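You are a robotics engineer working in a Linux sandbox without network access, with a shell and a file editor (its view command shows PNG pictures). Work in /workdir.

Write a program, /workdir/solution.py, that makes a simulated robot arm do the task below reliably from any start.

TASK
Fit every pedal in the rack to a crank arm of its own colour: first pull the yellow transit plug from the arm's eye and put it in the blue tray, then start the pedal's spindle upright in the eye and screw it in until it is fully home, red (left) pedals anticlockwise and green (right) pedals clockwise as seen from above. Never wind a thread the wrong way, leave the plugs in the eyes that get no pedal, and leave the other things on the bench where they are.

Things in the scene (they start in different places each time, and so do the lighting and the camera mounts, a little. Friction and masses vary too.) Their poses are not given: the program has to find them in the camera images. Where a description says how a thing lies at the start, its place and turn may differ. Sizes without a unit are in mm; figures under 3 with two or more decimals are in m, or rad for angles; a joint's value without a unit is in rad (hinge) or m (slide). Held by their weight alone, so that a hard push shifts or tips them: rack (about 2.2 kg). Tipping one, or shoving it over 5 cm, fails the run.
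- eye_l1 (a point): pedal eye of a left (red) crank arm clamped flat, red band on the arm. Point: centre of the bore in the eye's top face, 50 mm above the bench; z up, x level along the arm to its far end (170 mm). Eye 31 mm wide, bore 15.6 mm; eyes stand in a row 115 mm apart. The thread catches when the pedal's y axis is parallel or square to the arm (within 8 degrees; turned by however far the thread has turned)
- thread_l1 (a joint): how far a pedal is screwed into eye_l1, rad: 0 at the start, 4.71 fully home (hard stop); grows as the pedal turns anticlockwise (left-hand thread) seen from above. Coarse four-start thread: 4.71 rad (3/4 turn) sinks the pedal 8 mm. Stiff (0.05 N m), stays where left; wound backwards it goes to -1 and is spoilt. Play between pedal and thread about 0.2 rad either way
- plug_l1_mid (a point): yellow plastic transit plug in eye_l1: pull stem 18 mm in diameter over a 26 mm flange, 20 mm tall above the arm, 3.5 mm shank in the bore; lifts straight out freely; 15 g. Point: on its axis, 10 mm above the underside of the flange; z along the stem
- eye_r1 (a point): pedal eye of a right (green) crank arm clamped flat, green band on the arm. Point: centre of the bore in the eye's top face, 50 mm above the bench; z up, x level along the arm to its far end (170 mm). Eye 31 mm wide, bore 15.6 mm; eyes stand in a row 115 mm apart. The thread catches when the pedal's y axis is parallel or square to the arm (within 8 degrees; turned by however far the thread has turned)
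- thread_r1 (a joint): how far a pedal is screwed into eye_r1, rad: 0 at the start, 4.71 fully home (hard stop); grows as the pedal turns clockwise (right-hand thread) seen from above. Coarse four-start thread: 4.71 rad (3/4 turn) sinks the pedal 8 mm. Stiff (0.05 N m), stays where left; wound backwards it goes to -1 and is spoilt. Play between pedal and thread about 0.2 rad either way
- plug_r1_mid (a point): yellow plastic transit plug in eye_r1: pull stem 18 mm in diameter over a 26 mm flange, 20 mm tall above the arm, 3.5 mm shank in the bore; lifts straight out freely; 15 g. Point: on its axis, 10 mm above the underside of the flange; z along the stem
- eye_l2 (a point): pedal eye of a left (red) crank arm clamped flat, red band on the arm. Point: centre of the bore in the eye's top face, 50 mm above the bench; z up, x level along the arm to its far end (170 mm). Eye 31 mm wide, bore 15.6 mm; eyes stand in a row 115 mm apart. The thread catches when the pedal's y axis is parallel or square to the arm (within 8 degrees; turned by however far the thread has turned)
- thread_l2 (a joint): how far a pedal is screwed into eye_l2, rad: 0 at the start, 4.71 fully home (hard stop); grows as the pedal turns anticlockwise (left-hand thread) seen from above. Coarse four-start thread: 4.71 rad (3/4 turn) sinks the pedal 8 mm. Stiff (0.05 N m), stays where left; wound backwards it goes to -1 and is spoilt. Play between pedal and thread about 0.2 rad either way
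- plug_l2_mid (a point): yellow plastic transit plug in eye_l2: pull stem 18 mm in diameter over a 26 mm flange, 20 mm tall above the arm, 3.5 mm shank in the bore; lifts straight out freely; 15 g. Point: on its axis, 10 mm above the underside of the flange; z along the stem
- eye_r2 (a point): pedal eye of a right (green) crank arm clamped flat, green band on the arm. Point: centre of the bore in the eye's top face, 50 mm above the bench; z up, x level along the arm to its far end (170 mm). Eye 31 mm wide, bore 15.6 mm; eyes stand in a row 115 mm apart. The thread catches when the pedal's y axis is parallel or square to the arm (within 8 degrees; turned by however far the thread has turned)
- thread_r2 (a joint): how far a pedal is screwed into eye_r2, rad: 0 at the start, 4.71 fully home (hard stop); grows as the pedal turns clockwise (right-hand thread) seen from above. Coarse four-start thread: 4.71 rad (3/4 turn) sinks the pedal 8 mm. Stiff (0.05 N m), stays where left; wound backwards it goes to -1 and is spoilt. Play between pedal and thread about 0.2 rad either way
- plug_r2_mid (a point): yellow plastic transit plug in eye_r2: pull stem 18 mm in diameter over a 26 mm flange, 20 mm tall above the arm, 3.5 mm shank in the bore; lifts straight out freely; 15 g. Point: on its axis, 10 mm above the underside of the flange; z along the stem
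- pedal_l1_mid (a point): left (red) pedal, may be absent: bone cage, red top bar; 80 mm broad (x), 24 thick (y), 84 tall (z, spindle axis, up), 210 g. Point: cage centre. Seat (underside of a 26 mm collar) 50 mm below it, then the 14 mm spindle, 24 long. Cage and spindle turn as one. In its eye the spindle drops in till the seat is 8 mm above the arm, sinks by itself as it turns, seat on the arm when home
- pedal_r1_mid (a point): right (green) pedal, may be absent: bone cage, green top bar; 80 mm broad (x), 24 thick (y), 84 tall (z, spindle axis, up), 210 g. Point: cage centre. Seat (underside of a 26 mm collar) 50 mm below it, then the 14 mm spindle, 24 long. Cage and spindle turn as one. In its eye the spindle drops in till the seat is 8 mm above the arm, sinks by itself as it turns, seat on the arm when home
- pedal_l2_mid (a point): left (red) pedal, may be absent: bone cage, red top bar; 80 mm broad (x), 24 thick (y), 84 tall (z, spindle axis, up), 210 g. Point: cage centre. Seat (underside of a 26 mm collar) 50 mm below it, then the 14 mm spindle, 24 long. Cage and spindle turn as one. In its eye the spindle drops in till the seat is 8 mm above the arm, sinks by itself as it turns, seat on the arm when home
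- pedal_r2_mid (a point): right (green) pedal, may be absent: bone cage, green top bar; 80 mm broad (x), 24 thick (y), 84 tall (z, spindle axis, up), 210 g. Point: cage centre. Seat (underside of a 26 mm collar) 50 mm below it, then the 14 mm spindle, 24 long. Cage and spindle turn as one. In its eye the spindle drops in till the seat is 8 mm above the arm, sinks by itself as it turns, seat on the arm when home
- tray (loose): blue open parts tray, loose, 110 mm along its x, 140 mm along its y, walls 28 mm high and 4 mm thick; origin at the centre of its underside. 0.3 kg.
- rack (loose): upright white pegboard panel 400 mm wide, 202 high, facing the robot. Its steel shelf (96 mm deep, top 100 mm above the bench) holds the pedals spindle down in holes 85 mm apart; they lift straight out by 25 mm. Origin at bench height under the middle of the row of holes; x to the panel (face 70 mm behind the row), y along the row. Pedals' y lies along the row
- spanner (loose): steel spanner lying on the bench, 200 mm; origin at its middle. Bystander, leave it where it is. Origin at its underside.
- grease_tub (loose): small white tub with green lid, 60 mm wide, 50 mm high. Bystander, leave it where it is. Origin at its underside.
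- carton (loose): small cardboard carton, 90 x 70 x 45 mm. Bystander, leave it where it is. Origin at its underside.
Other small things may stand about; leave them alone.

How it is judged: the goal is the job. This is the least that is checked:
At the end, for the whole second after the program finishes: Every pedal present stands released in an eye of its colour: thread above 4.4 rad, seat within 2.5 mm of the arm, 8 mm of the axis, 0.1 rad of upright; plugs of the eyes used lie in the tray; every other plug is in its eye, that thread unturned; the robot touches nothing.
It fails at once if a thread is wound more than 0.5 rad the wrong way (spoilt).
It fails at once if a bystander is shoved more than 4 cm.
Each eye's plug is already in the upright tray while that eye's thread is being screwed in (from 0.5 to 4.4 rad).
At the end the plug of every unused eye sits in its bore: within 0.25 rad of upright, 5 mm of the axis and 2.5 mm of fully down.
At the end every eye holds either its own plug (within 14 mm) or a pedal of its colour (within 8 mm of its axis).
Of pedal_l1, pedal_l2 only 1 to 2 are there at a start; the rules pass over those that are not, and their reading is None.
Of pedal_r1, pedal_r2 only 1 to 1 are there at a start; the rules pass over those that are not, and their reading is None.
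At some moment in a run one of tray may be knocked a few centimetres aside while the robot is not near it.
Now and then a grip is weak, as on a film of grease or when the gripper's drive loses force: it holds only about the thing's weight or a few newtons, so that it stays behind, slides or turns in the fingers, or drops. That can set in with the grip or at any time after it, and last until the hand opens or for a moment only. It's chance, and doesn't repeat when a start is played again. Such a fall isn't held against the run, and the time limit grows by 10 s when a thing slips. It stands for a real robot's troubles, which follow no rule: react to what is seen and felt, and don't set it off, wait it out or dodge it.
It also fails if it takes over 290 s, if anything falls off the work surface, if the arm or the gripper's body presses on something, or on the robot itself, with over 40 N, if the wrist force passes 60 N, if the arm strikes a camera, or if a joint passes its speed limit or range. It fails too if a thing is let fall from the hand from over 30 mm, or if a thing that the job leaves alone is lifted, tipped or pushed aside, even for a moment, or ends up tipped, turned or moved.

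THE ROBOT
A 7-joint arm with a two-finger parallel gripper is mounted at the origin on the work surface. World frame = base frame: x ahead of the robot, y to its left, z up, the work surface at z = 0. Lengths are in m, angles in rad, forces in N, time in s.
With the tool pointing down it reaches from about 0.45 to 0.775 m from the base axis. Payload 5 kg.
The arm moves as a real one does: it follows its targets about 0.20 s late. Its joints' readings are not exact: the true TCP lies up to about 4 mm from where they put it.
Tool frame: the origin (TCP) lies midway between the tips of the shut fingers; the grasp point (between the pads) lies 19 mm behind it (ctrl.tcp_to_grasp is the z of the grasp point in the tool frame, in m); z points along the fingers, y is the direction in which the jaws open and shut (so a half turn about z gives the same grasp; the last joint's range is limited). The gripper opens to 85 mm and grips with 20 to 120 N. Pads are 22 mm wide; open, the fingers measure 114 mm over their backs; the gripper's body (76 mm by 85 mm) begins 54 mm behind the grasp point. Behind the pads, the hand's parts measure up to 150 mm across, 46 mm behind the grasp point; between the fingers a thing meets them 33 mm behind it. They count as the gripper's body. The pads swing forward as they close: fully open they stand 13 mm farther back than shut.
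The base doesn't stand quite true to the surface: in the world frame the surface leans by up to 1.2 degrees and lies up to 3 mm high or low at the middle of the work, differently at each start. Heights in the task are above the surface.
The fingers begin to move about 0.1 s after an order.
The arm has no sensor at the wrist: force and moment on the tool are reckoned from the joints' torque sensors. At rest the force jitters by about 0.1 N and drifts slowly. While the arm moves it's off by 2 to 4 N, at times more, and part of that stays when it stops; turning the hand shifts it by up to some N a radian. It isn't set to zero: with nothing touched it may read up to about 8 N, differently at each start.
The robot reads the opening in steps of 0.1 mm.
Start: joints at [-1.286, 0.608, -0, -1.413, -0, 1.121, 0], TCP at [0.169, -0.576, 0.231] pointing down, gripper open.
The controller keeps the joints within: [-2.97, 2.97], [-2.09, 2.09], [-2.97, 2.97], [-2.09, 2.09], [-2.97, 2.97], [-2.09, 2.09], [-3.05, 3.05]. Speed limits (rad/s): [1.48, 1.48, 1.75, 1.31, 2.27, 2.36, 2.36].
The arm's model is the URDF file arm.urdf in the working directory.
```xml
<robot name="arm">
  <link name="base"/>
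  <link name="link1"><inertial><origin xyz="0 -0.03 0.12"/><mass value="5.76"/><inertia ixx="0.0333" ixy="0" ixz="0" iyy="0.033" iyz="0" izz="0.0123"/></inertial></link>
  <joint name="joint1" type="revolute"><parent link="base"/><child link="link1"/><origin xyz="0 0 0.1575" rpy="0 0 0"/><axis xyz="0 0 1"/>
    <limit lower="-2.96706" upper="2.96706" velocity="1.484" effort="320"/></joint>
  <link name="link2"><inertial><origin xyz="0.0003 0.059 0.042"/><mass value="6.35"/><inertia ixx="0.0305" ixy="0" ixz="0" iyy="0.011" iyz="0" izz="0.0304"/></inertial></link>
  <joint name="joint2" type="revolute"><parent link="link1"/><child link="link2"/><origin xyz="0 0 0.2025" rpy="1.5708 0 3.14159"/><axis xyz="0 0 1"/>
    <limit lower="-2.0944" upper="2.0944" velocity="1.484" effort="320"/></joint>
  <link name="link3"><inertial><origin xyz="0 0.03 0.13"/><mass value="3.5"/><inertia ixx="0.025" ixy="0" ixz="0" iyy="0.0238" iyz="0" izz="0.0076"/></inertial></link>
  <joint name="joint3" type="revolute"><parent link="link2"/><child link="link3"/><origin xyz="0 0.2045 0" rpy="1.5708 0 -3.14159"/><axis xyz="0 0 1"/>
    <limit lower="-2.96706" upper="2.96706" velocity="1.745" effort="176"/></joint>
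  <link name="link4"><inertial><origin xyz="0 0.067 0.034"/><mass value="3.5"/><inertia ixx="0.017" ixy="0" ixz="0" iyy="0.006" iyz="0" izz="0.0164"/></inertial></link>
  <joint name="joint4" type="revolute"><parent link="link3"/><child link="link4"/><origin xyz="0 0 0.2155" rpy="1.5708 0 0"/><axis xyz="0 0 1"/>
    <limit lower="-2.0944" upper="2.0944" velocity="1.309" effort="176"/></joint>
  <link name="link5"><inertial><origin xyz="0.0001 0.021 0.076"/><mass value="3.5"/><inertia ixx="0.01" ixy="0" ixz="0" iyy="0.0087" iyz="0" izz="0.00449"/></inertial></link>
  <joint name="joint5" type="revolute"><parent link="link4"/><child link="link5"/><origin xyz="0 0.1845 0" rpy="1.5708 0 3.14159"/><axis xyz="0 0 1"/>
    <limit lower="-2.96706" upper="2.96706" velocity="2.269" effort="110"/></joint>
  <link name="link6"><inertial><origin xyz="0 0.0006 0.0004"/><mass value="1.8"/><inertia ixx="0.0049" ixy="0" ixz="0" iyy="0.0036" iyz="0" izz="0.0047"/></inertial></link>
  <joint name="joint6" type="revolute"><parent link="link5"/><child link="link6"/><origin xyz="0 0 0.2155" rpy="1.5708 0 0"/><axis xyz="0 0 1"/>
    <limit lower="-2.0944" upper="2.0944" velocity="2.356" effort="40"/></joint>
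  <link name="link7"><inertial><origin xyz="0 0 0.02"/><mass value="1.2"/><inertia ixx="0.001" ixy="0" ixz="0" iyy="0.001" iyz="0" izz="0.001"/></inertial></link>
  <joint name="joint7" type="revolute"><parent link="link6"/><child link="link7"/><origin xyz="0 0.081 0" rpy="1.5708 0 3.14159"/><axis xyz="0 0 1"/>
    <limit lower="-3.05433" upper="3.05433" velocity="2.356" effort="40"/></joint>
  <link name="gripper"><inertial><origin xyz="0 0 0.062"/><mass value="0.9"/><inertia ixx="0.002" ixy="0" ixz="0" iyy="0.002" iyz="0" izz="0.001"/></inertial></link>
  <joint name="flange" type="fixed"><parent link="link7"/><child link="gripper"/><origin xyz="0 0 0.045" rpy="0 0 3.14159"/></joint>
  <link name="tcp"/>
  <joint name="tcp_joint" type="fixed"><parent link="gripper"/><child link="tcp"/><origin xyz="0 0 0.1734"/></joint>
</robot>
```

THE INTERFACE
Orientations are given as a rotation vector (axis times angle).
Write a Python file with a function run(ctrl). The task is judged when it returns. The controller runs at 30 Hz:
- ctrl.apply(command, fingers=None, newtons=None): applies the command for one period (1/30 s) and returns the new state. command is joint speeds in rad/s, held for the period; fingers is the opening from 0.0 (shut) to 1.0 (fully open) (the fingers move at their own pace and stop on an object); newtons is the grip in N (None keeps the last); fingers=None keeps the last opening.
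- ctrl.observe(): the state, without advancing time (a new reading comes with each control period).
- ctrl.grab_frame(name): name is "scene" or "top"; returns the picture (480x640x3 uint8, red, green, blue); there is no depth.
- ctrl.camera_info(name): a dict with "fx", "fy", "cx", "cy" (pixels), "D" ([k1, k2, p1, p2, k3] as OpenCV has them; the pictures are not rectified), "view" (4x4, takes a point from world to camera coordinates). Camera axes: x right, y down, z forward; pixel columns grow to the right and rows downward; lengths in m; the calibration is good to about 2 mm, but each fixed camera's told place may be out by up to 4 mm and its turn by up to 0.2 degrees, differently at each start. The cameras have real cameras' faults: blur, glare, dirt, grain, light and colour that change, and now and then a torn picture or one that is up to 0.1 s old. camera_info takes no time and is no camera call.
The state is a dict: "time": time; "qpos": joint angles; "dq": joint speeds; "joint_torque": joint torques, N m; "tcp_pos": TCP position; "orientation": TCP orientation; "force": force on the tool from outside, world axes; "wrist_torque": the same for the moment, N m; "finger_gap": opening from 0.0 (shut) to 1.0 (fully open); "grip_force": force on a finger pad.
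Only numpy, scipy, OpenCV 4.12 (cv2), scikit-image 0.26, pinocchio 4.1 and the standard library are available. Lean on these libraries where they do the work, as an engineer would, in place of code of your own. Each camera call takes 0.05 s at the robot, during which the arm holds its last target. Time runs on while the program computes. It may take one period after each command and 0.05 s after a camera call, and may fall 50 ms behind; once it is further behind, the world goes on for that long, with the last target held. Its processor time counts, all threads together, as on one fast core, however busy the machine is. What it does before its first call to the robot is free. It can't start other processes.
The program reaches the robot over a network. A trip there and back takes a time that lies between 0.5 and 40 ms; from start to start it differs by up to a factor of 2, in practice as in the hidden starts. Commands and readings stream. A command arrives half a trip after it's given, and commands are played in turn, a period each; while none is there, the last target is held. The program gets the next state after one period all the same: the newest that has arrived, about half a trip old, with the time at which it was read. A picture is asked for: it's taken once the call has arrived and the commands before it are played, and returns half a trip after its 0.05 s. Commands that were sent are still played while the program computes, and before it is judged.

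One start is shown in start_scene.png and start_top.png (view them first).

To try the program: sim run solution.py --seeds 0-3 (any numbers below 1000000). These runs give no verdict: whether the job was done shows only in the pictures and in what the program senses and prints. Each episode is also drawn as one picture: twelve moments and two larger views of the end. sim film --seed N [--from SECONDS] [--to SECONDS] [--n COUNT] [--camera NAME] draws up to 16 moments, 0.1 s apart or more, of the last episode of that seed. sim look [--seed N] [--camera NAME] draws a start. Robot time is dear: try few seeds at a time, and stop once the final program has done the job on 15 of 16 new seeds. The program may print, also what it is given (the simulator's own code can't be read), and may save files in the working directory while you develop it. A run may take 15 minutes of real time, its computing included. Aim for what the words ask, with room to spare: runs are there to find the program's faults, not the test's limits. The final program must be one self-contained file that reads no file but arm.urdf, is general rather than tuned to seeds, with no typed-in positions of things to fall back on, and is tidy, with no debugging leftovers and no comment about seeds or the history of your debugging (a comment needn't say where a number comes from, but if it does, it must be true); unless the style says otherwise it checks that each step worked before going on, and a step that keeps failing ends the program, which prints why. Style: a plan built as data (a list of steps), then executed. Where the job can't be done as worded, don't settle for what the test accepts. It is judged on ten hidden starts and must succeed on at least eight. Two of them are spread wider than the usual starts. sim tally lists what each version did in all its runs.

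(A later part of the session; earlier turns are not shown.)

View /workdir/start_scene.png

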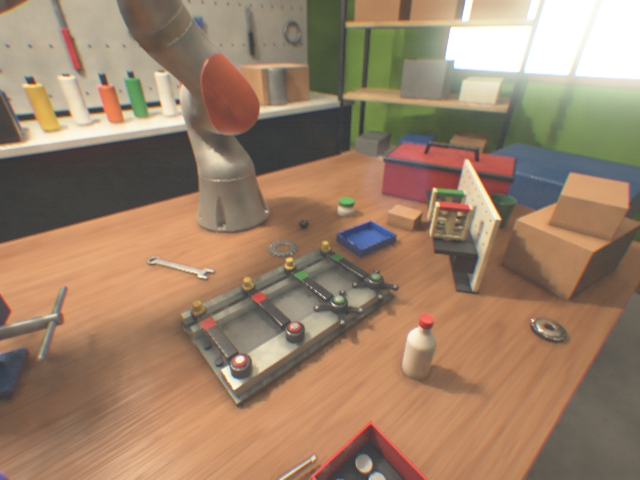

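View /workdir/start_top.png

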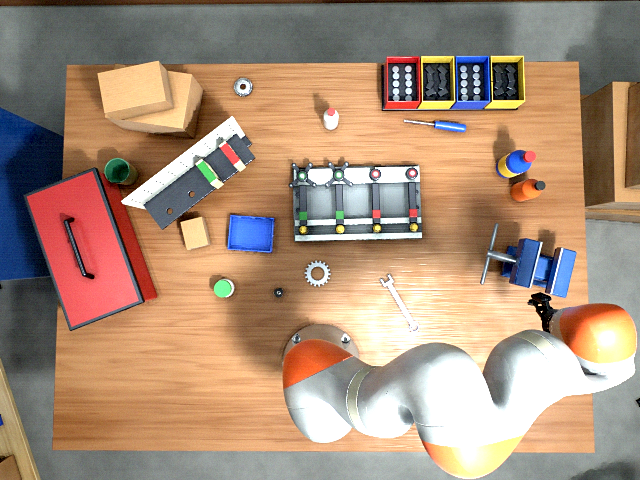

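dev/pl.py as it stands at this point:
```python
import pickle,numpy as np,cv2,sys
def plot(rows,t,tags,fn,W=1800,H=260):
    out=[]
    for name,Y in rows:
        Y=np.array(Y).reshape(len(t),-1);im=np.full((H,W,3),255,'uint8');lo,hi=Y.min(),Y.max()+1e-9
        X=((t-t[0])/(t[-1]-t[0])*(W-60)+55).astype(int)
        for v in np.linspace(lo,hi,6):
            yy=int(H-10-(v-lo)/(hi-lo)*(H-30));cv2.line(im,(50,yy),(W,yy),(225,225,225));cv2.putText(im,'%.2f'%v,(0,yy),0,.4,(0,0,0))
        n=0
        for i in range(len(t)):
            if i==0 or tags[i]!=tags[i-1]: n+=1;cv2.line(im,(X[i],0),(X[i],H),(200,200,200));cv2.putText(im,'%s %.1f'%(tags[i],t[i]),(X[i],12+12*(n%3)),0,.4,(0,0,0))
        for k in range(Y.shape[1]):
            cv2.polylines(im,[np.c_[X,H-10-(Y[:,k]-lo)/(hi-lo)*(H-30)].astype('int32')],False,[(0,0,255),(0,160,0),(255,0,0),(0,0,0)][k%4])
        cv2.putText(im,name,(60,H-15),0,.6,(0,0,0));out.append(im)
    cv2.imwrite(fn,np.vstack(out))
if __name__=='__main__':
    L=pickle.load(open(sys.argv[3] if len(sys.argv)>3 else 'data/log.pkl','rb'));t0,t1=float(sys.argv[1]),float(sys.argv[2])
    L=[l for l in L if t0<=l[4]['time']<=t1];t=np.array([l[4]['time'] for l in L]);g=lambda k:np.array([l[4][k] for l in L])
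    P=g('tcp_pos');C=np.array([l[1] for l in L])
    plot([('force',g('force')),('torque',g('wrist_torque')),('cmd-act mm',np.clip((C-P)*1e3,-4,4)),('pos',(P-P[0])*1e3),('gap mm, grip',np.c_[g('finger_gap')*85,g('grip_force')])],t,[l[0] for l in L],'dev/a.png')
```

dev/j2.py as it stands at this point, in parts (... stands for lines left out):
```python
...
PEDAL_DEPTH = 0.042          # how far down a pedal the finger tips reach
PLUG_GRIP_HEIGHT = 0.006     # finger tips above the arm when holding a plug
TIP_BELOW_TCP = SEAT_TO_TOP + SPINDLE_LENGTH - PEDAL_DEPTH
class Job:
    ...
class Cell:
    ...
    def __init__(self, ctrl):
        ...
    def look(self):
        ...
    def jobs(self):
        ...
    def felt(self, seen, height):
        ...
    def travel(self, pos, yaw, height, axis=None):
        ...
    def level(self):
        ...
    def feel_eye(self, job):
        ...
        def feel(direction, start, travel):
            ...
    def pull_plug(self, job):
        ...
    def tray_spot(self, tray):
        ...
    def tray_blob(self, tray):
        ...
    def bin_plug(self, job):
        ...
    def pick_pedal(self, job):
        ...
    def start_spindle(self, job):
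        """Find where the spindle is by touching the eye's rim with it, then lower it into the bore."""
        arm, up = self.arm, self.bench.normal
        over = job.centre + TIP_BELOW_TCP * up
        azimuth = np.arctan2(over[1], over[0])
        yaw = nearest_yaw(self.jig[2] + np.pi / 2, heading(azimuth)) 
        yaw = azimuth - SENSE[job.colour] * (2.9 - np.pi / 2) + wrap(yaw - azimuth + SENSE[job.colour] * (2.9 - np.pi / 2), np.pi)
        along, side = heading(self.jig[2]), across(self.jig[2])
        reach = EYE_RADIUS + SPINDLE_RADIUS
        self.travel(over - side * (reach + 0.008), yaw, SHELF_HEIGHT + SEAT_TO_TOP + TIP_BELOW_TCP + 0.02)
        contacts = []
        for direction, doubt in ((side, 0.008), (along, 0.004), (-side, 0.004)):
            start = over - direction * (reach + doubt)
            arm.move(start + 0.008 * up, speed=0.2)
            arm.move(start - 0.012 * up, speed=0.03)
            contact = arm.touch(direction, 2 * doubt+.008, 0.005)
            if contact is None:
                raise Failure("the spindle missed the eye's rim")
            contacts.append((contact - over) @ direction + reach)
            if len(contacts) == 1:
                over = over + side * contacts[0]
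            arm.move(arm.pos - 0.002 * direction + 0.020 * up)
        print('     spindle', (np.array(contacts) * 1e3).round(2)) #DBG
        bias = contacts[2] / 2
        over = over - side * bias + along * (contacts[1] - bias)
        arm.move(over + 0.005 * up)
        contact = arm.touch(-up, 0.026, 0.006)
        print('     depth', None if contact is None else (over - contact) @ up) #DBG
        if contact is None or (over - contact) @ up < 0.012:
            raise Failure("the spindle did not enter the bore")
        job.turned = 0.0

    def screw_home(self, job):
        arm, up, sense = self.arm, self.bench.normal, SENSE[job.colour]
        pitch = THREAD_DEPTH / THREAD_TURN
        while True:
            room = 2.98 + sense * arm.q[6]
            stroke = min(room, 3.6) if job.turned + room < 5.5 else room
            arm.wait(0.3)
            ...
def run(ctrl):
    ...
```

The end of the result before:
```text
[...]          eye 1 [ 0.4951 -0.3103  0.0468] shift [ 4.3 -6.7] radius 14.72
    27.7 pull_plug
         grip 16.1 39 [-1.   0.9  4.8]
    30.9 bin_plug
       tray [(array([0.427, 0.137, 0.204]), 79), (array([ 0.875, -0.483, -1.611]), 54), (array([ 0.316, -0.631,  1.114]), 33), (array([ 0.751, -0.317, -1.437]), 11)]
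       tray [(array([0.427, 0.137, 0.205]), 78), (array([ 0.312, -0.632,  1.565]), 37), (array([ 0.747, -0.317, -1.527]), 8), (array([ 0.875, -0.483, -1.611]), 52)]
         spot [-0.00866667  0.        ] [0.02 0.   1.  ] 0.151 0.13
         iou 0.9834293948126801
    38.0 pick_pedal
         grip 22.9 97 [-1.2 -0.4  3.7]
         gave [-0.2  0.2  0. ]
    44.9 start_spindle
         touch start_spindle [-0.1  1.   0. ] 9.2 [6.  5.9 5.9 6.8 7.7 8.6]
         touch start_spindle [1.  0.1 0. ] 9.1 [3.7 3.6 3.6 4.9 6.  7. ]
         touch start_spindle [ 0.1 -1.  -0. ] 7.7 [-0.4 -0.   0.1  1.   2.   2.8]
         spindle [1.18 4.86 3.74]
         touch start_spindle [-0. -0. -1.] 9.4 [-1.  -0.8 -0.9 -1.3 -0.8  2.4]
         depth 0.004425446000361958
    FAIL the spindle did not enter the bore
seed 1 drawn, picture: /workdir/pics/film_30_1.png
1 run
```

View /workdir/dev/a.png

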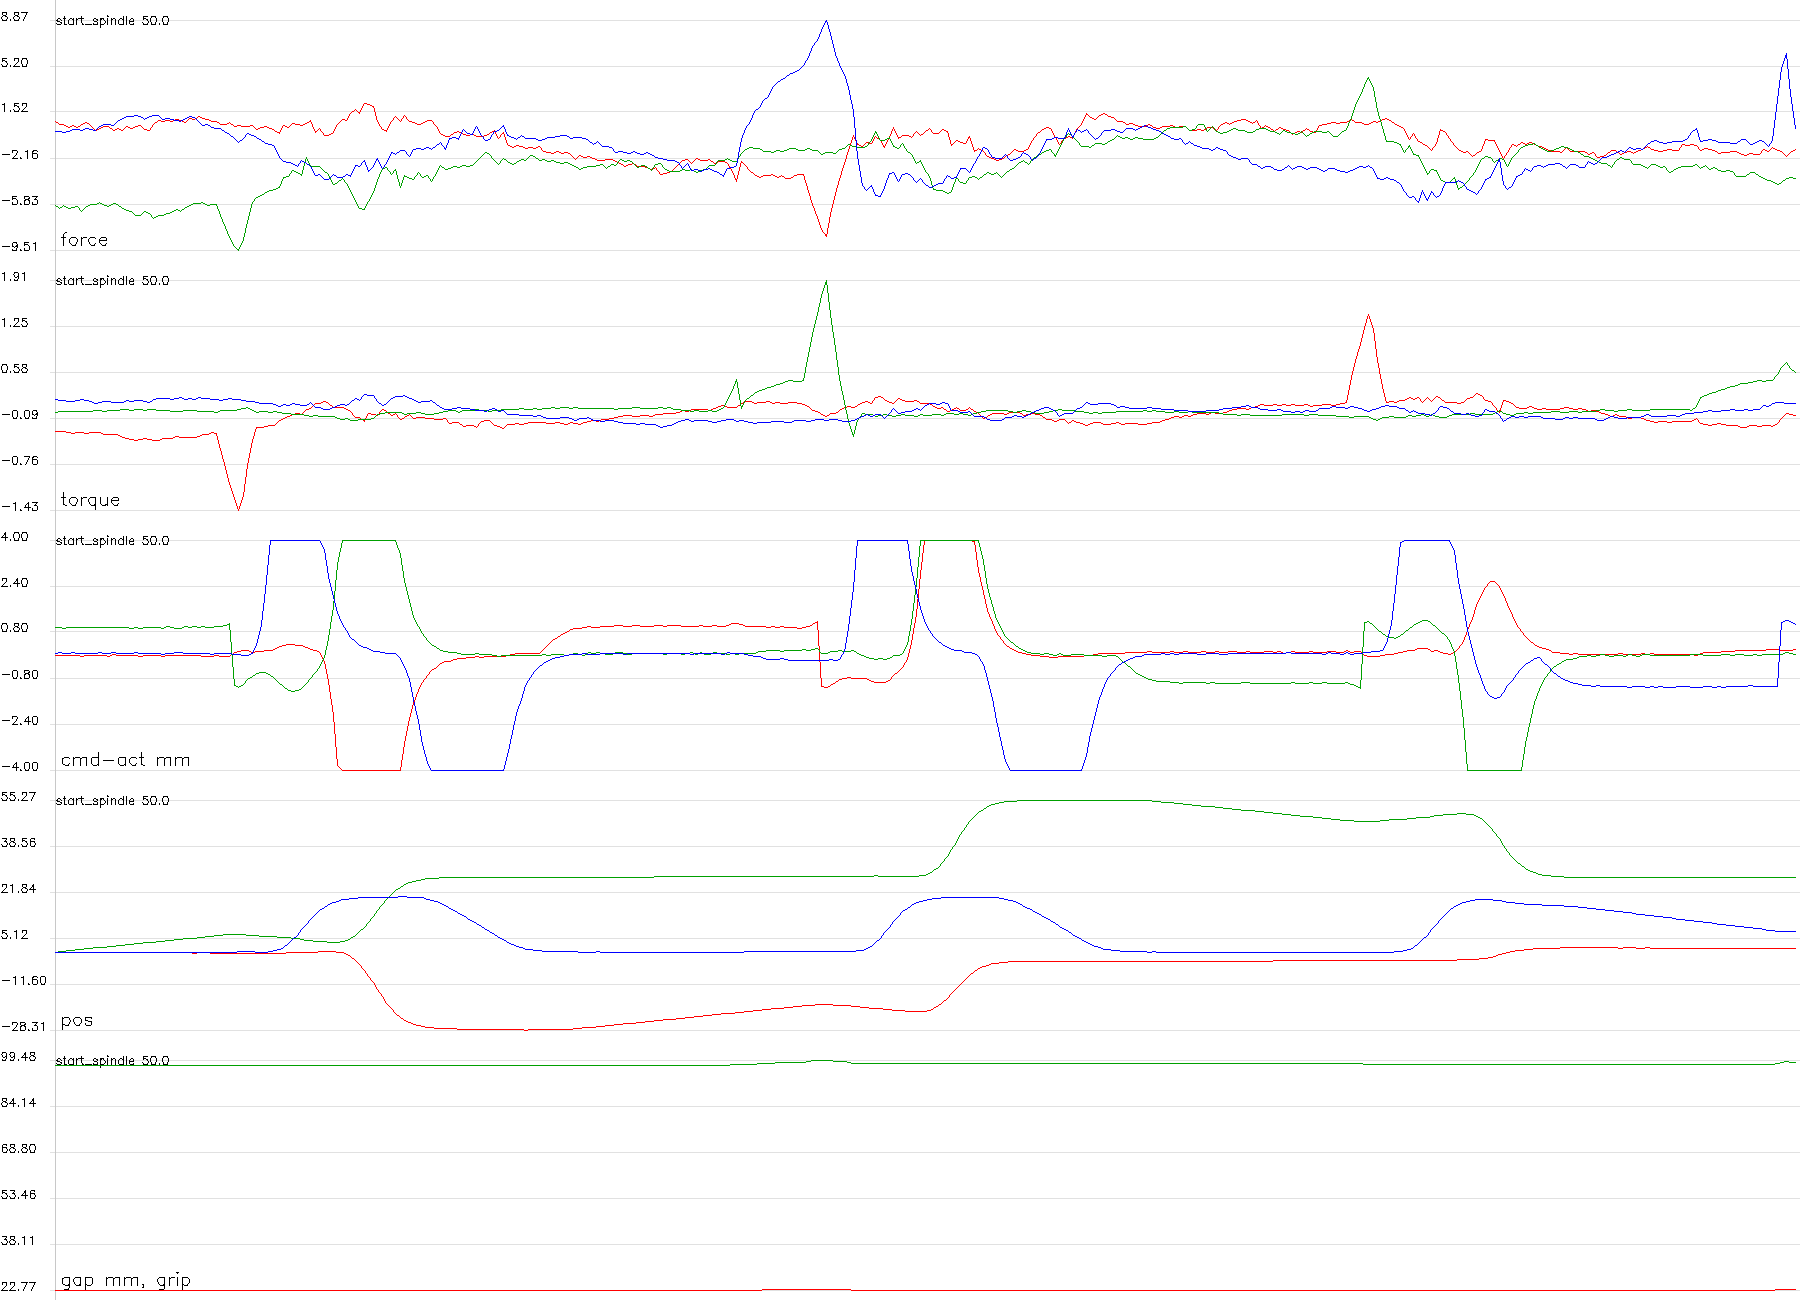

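```bash
cd /workdir; sed -i 's/start - 0.012 \* up/start - 0.018 * up/; s/0.002 \* direction + 0.020 \* up/0.002 * direction + 0.024 * up/' dev/j2.py; cat dev/head.py dev/vis.py dev/arm.py dev/j2.py > dev/x.py; sim run dev/x.py --seeds 1 | tail -n +17;  python3 dev/pl.py 50 100
```

View /workdir/dev/a.png

```text
    30.9 bin_plug
       tray [(array([0.427, 0.137, 0.204]), 79), (array([ 0.875, -0.483, -1.611]), 54), (array([ 0.316, -0.631,  1.114]), 33), (array([ 0.751, -0.317, -1.437]), 11)]
       tray [(array([0.427, 0.137, 0.205]), 78), (array([ 0.312, -0.632,  1.565]), 37), (array([ 0.747, -0.317, -1.527]), 8), (array([ 0.875, -0.483, -1.611]), 52)]
         spot [-0.00866667  0.        ] [0.02 0.   1.  ] 0.151 0.13
         iou 0.9834293948126801
    38.0 pick_pedal
         grip 22.9 97 [-1.2 -0.4  3.7]
         gave [-0.2  0.2  0. ]
    44.9 start_spindle
         touch start_spindle [-0.1  1.   0. ] 9.3 [5.3 5.5 6.1 7.3 8.  8.5]
seed 1 drawn, picture: /workdir/pics/film_31_1.png
1 run
```

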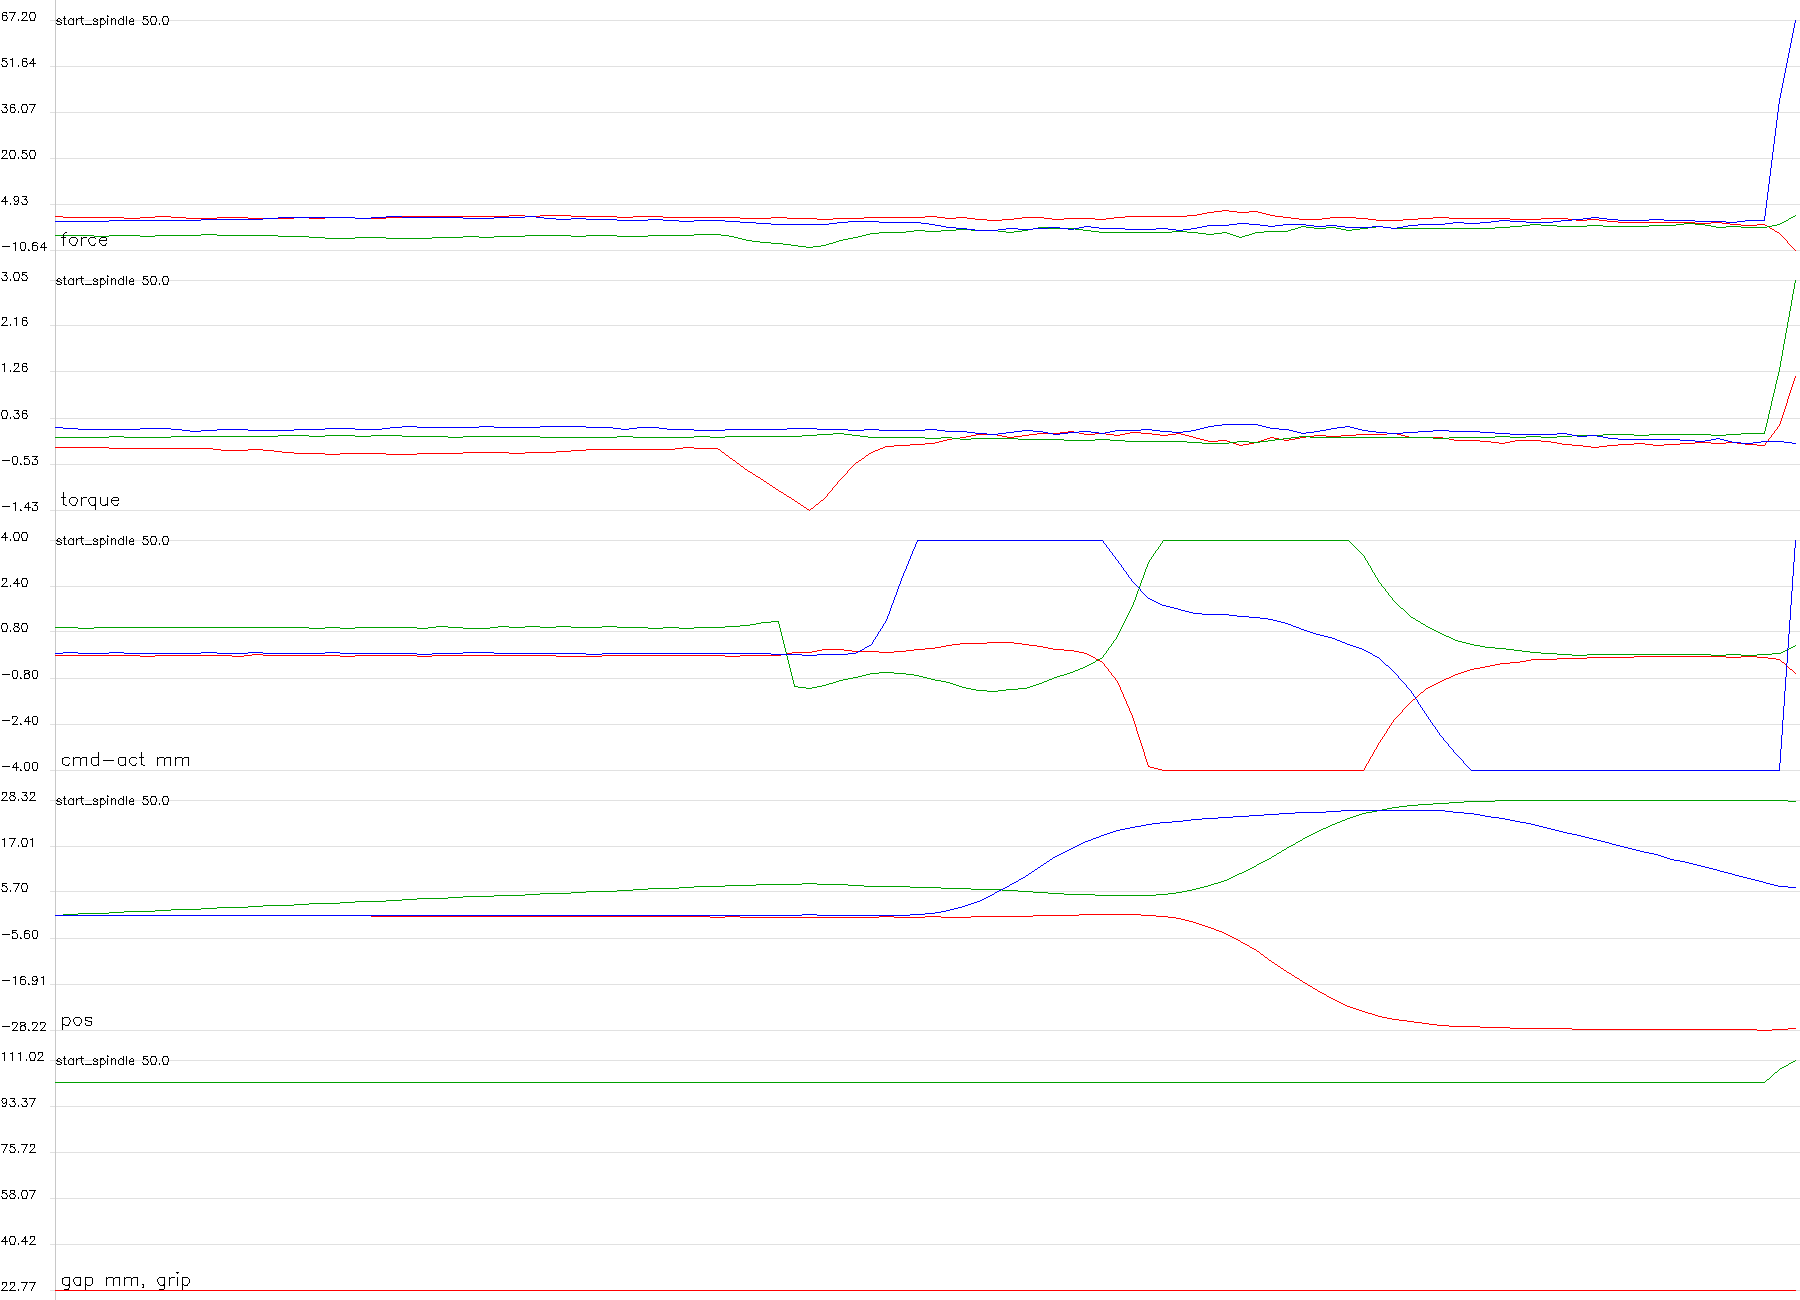

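```bash
cd /workdir; python3 - <<'E'
s=open('dev/j2.py').read()
a=s.index('        contacts = []');b=s.index('        job.turned = 0.0\n\n    def screw')
s=s[:a]+'''        contacts = []
        for direction, doubt in ((side, 0.008), (-side, 0.003)):
            start = over - direction * (reach + doubt)
            arm.move(start + 0.008 * up, speed=0.2)
            arm.move(start - 0.006 * up, speed=0.03)
            contact = arm.touch(direction, 2 * doubt+.008, 0.005)
            contacts.append((contact - over) @ direction + reach)
            if len(contacts) == 1:
                over = over + side * contacts[0]
            arm.move(arm.pos - 0.002 * direction + 0.014 * up)
        print('     spindle', (np.array(contacts) * 1e3).round(2)) #DBG
        over = over - side * contacts[1]/2
        print('over-centre',(over-job.centre)@side*1e3,(over-job.centre)@along*1e3)
        arm.move(over + 0.005 * up)
        for dep in (.003,.008,.014):
            arm.tag='dn%g'%dep
            contact = arm.touch(-up, (arm.pos-over)@up+dep, 0.005)
            print('     depth', None if contact is None else (over - contact) @ up) #DBG
            for d in (along,side):
                p=arm.pos;r=[]
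                for sg in (1,-1):
                    arm.tag='w';c=arm.touch(sg*d,.008,.003);r.append((c-over)@d if c is not None else sg*.008);arm.move(p)
                print('walls',dep,np.array(r)*1e3)
                arm.move(p+d*(np.mean(r)-(p-over)@d))
        contact = arm.touch(-up, .01, 0.005)
        print('     depth', None if contact is None else (over - contact) @ up) #DBG
        if contact is None or (over - contact) @ up < 0.012:
            raise Failure("the spindle did not enter the bore")
'''+s[b:]
open('dev/j2.py','w').write(s)
E
cat dev/head.py dev/vis.py dev/arm.py dev/j2.py > dev/x.py; sim run dev/x.py --seeds 1 | sed '3,21d';  python3 dev/pl.py 55 130
```

View /workdir/dev/a.png

```text
seed 1: ran (102.77 s, 0.57 s of it while the program computed)
  peaks (forces smoothed over 0.04 s; joint_speed as a share of its limit): {'wrist_N': 21.09, 'joint_speed': 0.69}
    38.1 pick_pedal
         grip 22.9 97 [-0.7 -0.4  3.1]
         gave [-0.3  0.3  0. ]
    44.9 start_spindle
         touch start_spindle [-0.1  1.   0. ] 9.4 [5.9 6.5 7.7 8.3 9.1 9.9]
         touch start_spindle [ 0.1 -1.  -0. ] 6.8 [-1.5 -1.6 -1.9 -1.6 -0.2  1. ]
         spindle [1.35 3.81]
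    over-centre -0.5337347270004886 1.2468933700694467
         depth None
         touch w [1.  0.1 0. ] 3.3 [3.5 3.9 4.2 4.4 4.9 5.2]
         touch w [-1.  -0.1 -0. ] 3.7 [0.5 0.5 0.9 1.2 1.4 1.9]
    walls 0.003 [ 3.23547096 -3.71641552]
         touch w [-0.1  1.   0. ] 2.0 [3.7 4.6 5.  5.4 5.7 6.4]
         touch w [ 0.1 -1.  -0. ] 2.2 [-1.6 -1.3 -0.9 -0.3 -0.   0.6]
    walls 0.003 [ 2.0442779  -2.22859365]
         depth None
         touch w [1.  0.1 0. ] 1.5 [2.  2.5 3.2 3.6 4.  4.5]
         touch w [-1.  -0.1 -0. ] 1.7 [-0.8 -0.   0.2  0.7  1.2  1.7]
    walls 0.008 [ 1.16034348 -2.06125649]
         touch w [-0.1  1.   0. ] 1.4 [4.8 5.4 5.7 6.4 6.6 7.2]
         touch w [ 0.1 -1.  -0. ] 1.5 [-3.1 -2.2 -1.7 -1.4 -0.9 -0.4]
    walls 0.008 [ 1.35340083 -1.59885449]
         depth None
         touch w [1.  0.1 0. ] 1.4 [1.2 1.3 2.  2.3 2.9 3.7]
         touch w [-1.  -0.1 -0. ] 1.5 [1.9 2.2 2.6 2.7 3.  3.4]
    walls 0.014 [ 0.88127593 -2.03746019]
         touch w [-0.1  1.   0. ] 1.4 [5.1 5.4 5.7 6.3 6.7 7.2]
         touch w [ 0.1 -1.  -0. ] 1.4 [-2.4 -2.  -1.7 -1.4 -0.8 -0.1]
    walls 0.014 [ 1.29424086 -1.51147579]
         touch w [-0. -0. -1.] 2.3 [-3.3 -3.2 -3.5 -3.3 -1.2  4.2]
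         depth 0.016287453468550744
    82.2 screw_home
         offset [-0.3 -0.7  0. ] room 3.94
         grip 23.6 92 [-0.3  0.9  6.8]
         offset [-0.   0.1 -0. ] room 3.48
         stop 5.603577435550488 -0.04897768104338418 [-0.01 -0.01  0.01  0.01  0.    0.02  0.   -0.05]
         touch screw_home [-0. -0. -1.] 0.0 [-2.1 -1.   0.2  1.8  3.8  5.9]
         seat 0.0011802798831449315
seed 1 drawn, picture: /workdir/pics/film_32_1.png
1 run
```

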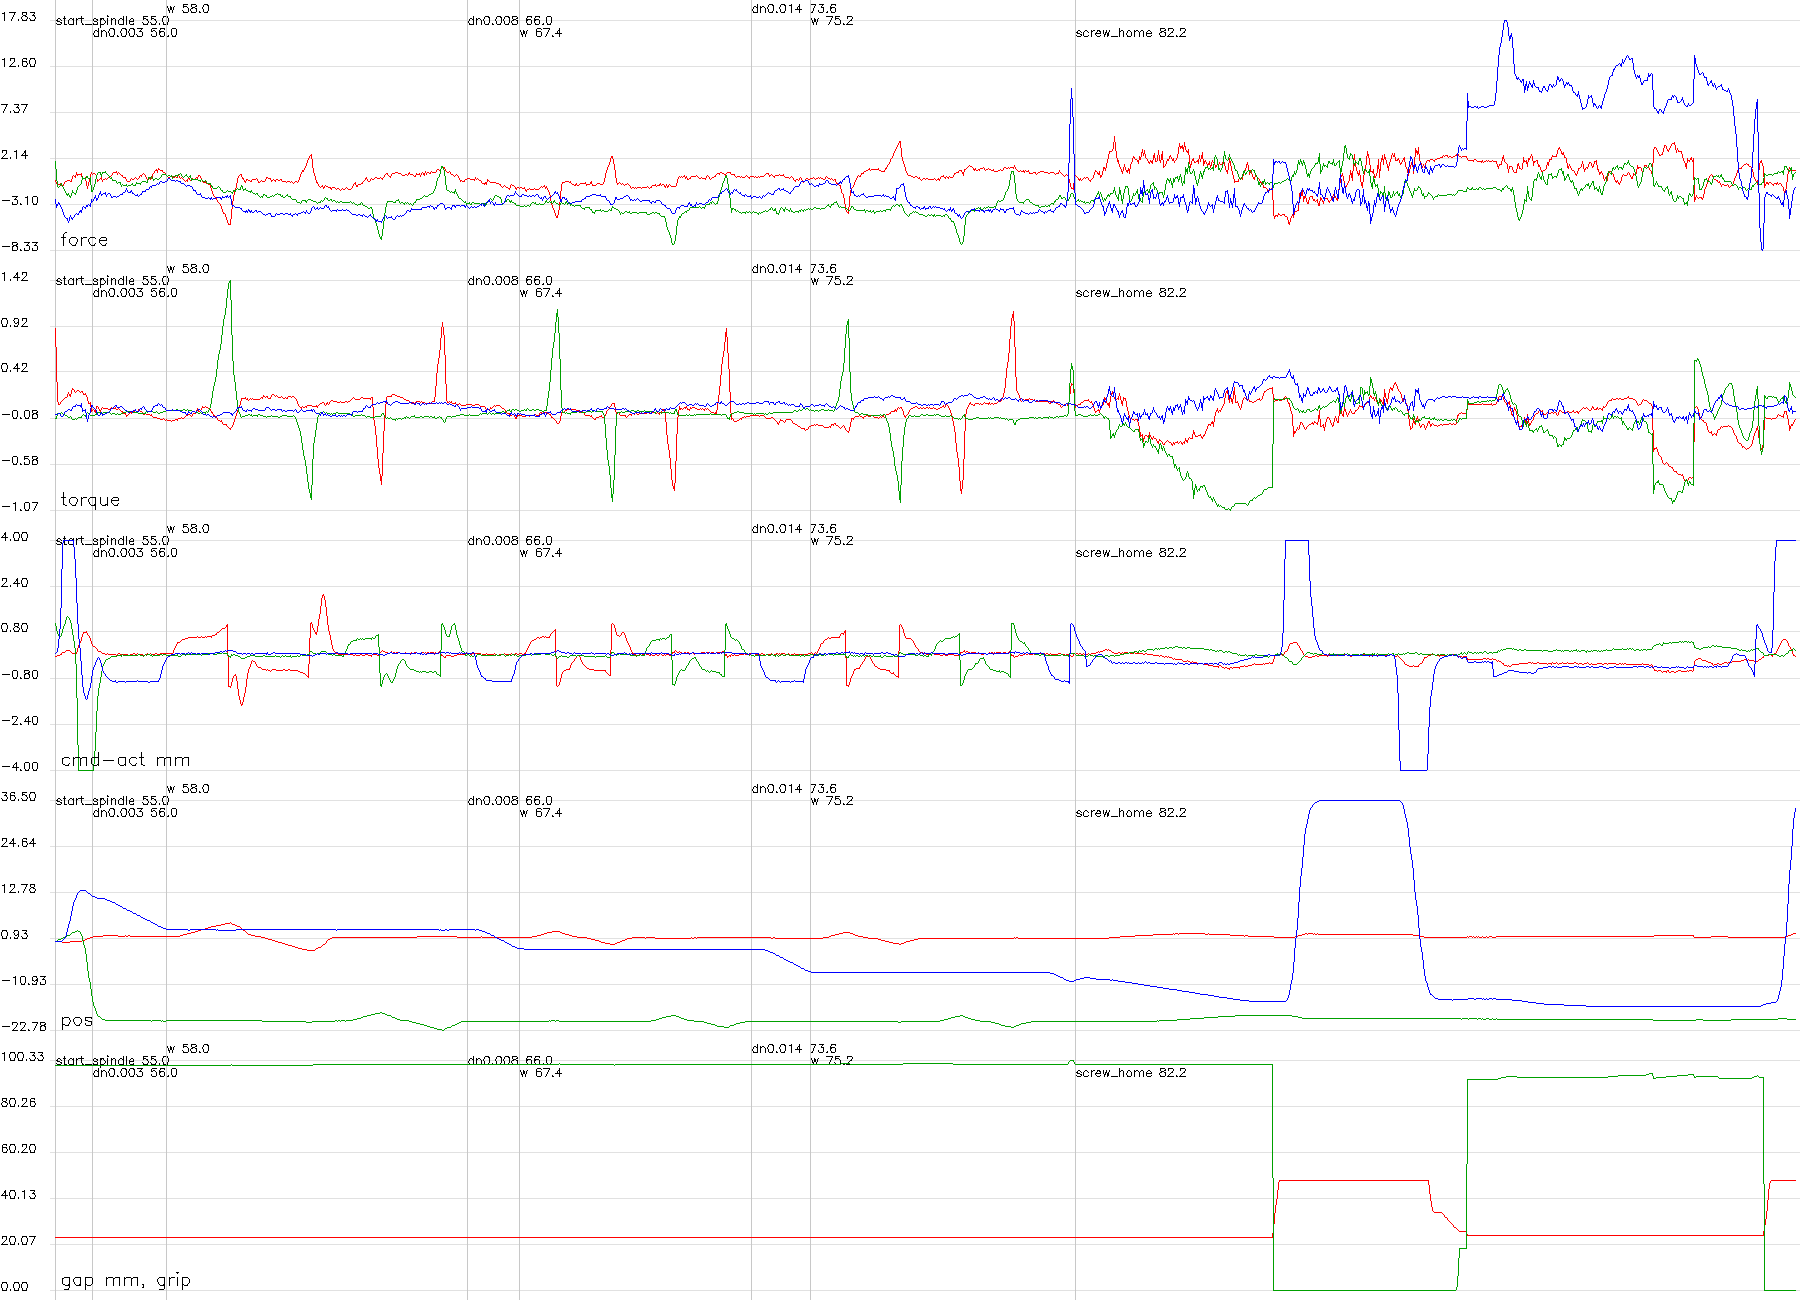

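```bash
cd /workdir; cat > dev/pl2.py <<'E'
import sys;sys.path.insert(0,'dev')
from pl import *
L=pickle.load(open(sys.argv[3] if len(sys.argv)>3 else 'data/log.pkl','rb'));t0,t1=float(sys.argv[1]),float(sys.argv[2])
L=[l for l in L if t0<=l[4]['time']<=t1];t=np.array([l[4]['time'] for l in L]);g=lambda k:np.array([l[4][k] for l in L])
P=g('tcp_pos');Q=np.array([l[3] for l in L])
plot([('force',g('force')),('torque',g('wrist_torque')),('tau7',g('joint_torque')[:,6]),('q7',g('qpos')[:,6]),('q7err',Q[:,6]-g('qpos')[:,6]),('pos',np.clip((P-P[0])*1e3,-9,3)),('gap',np.clip(g('finger_gap')*85,20,27))],t,[l[0] for l in L],'dev/a.png',H=190)
E
python3 dev/pl2.py 82 102; sim film --seed 1 --from 93 --to 102.7 --n 12
```

View /workdir/dev/a.png

View /workdir/pics/film_32_1.png

```text
picture: /workdir/pics/part_1_1.png
```

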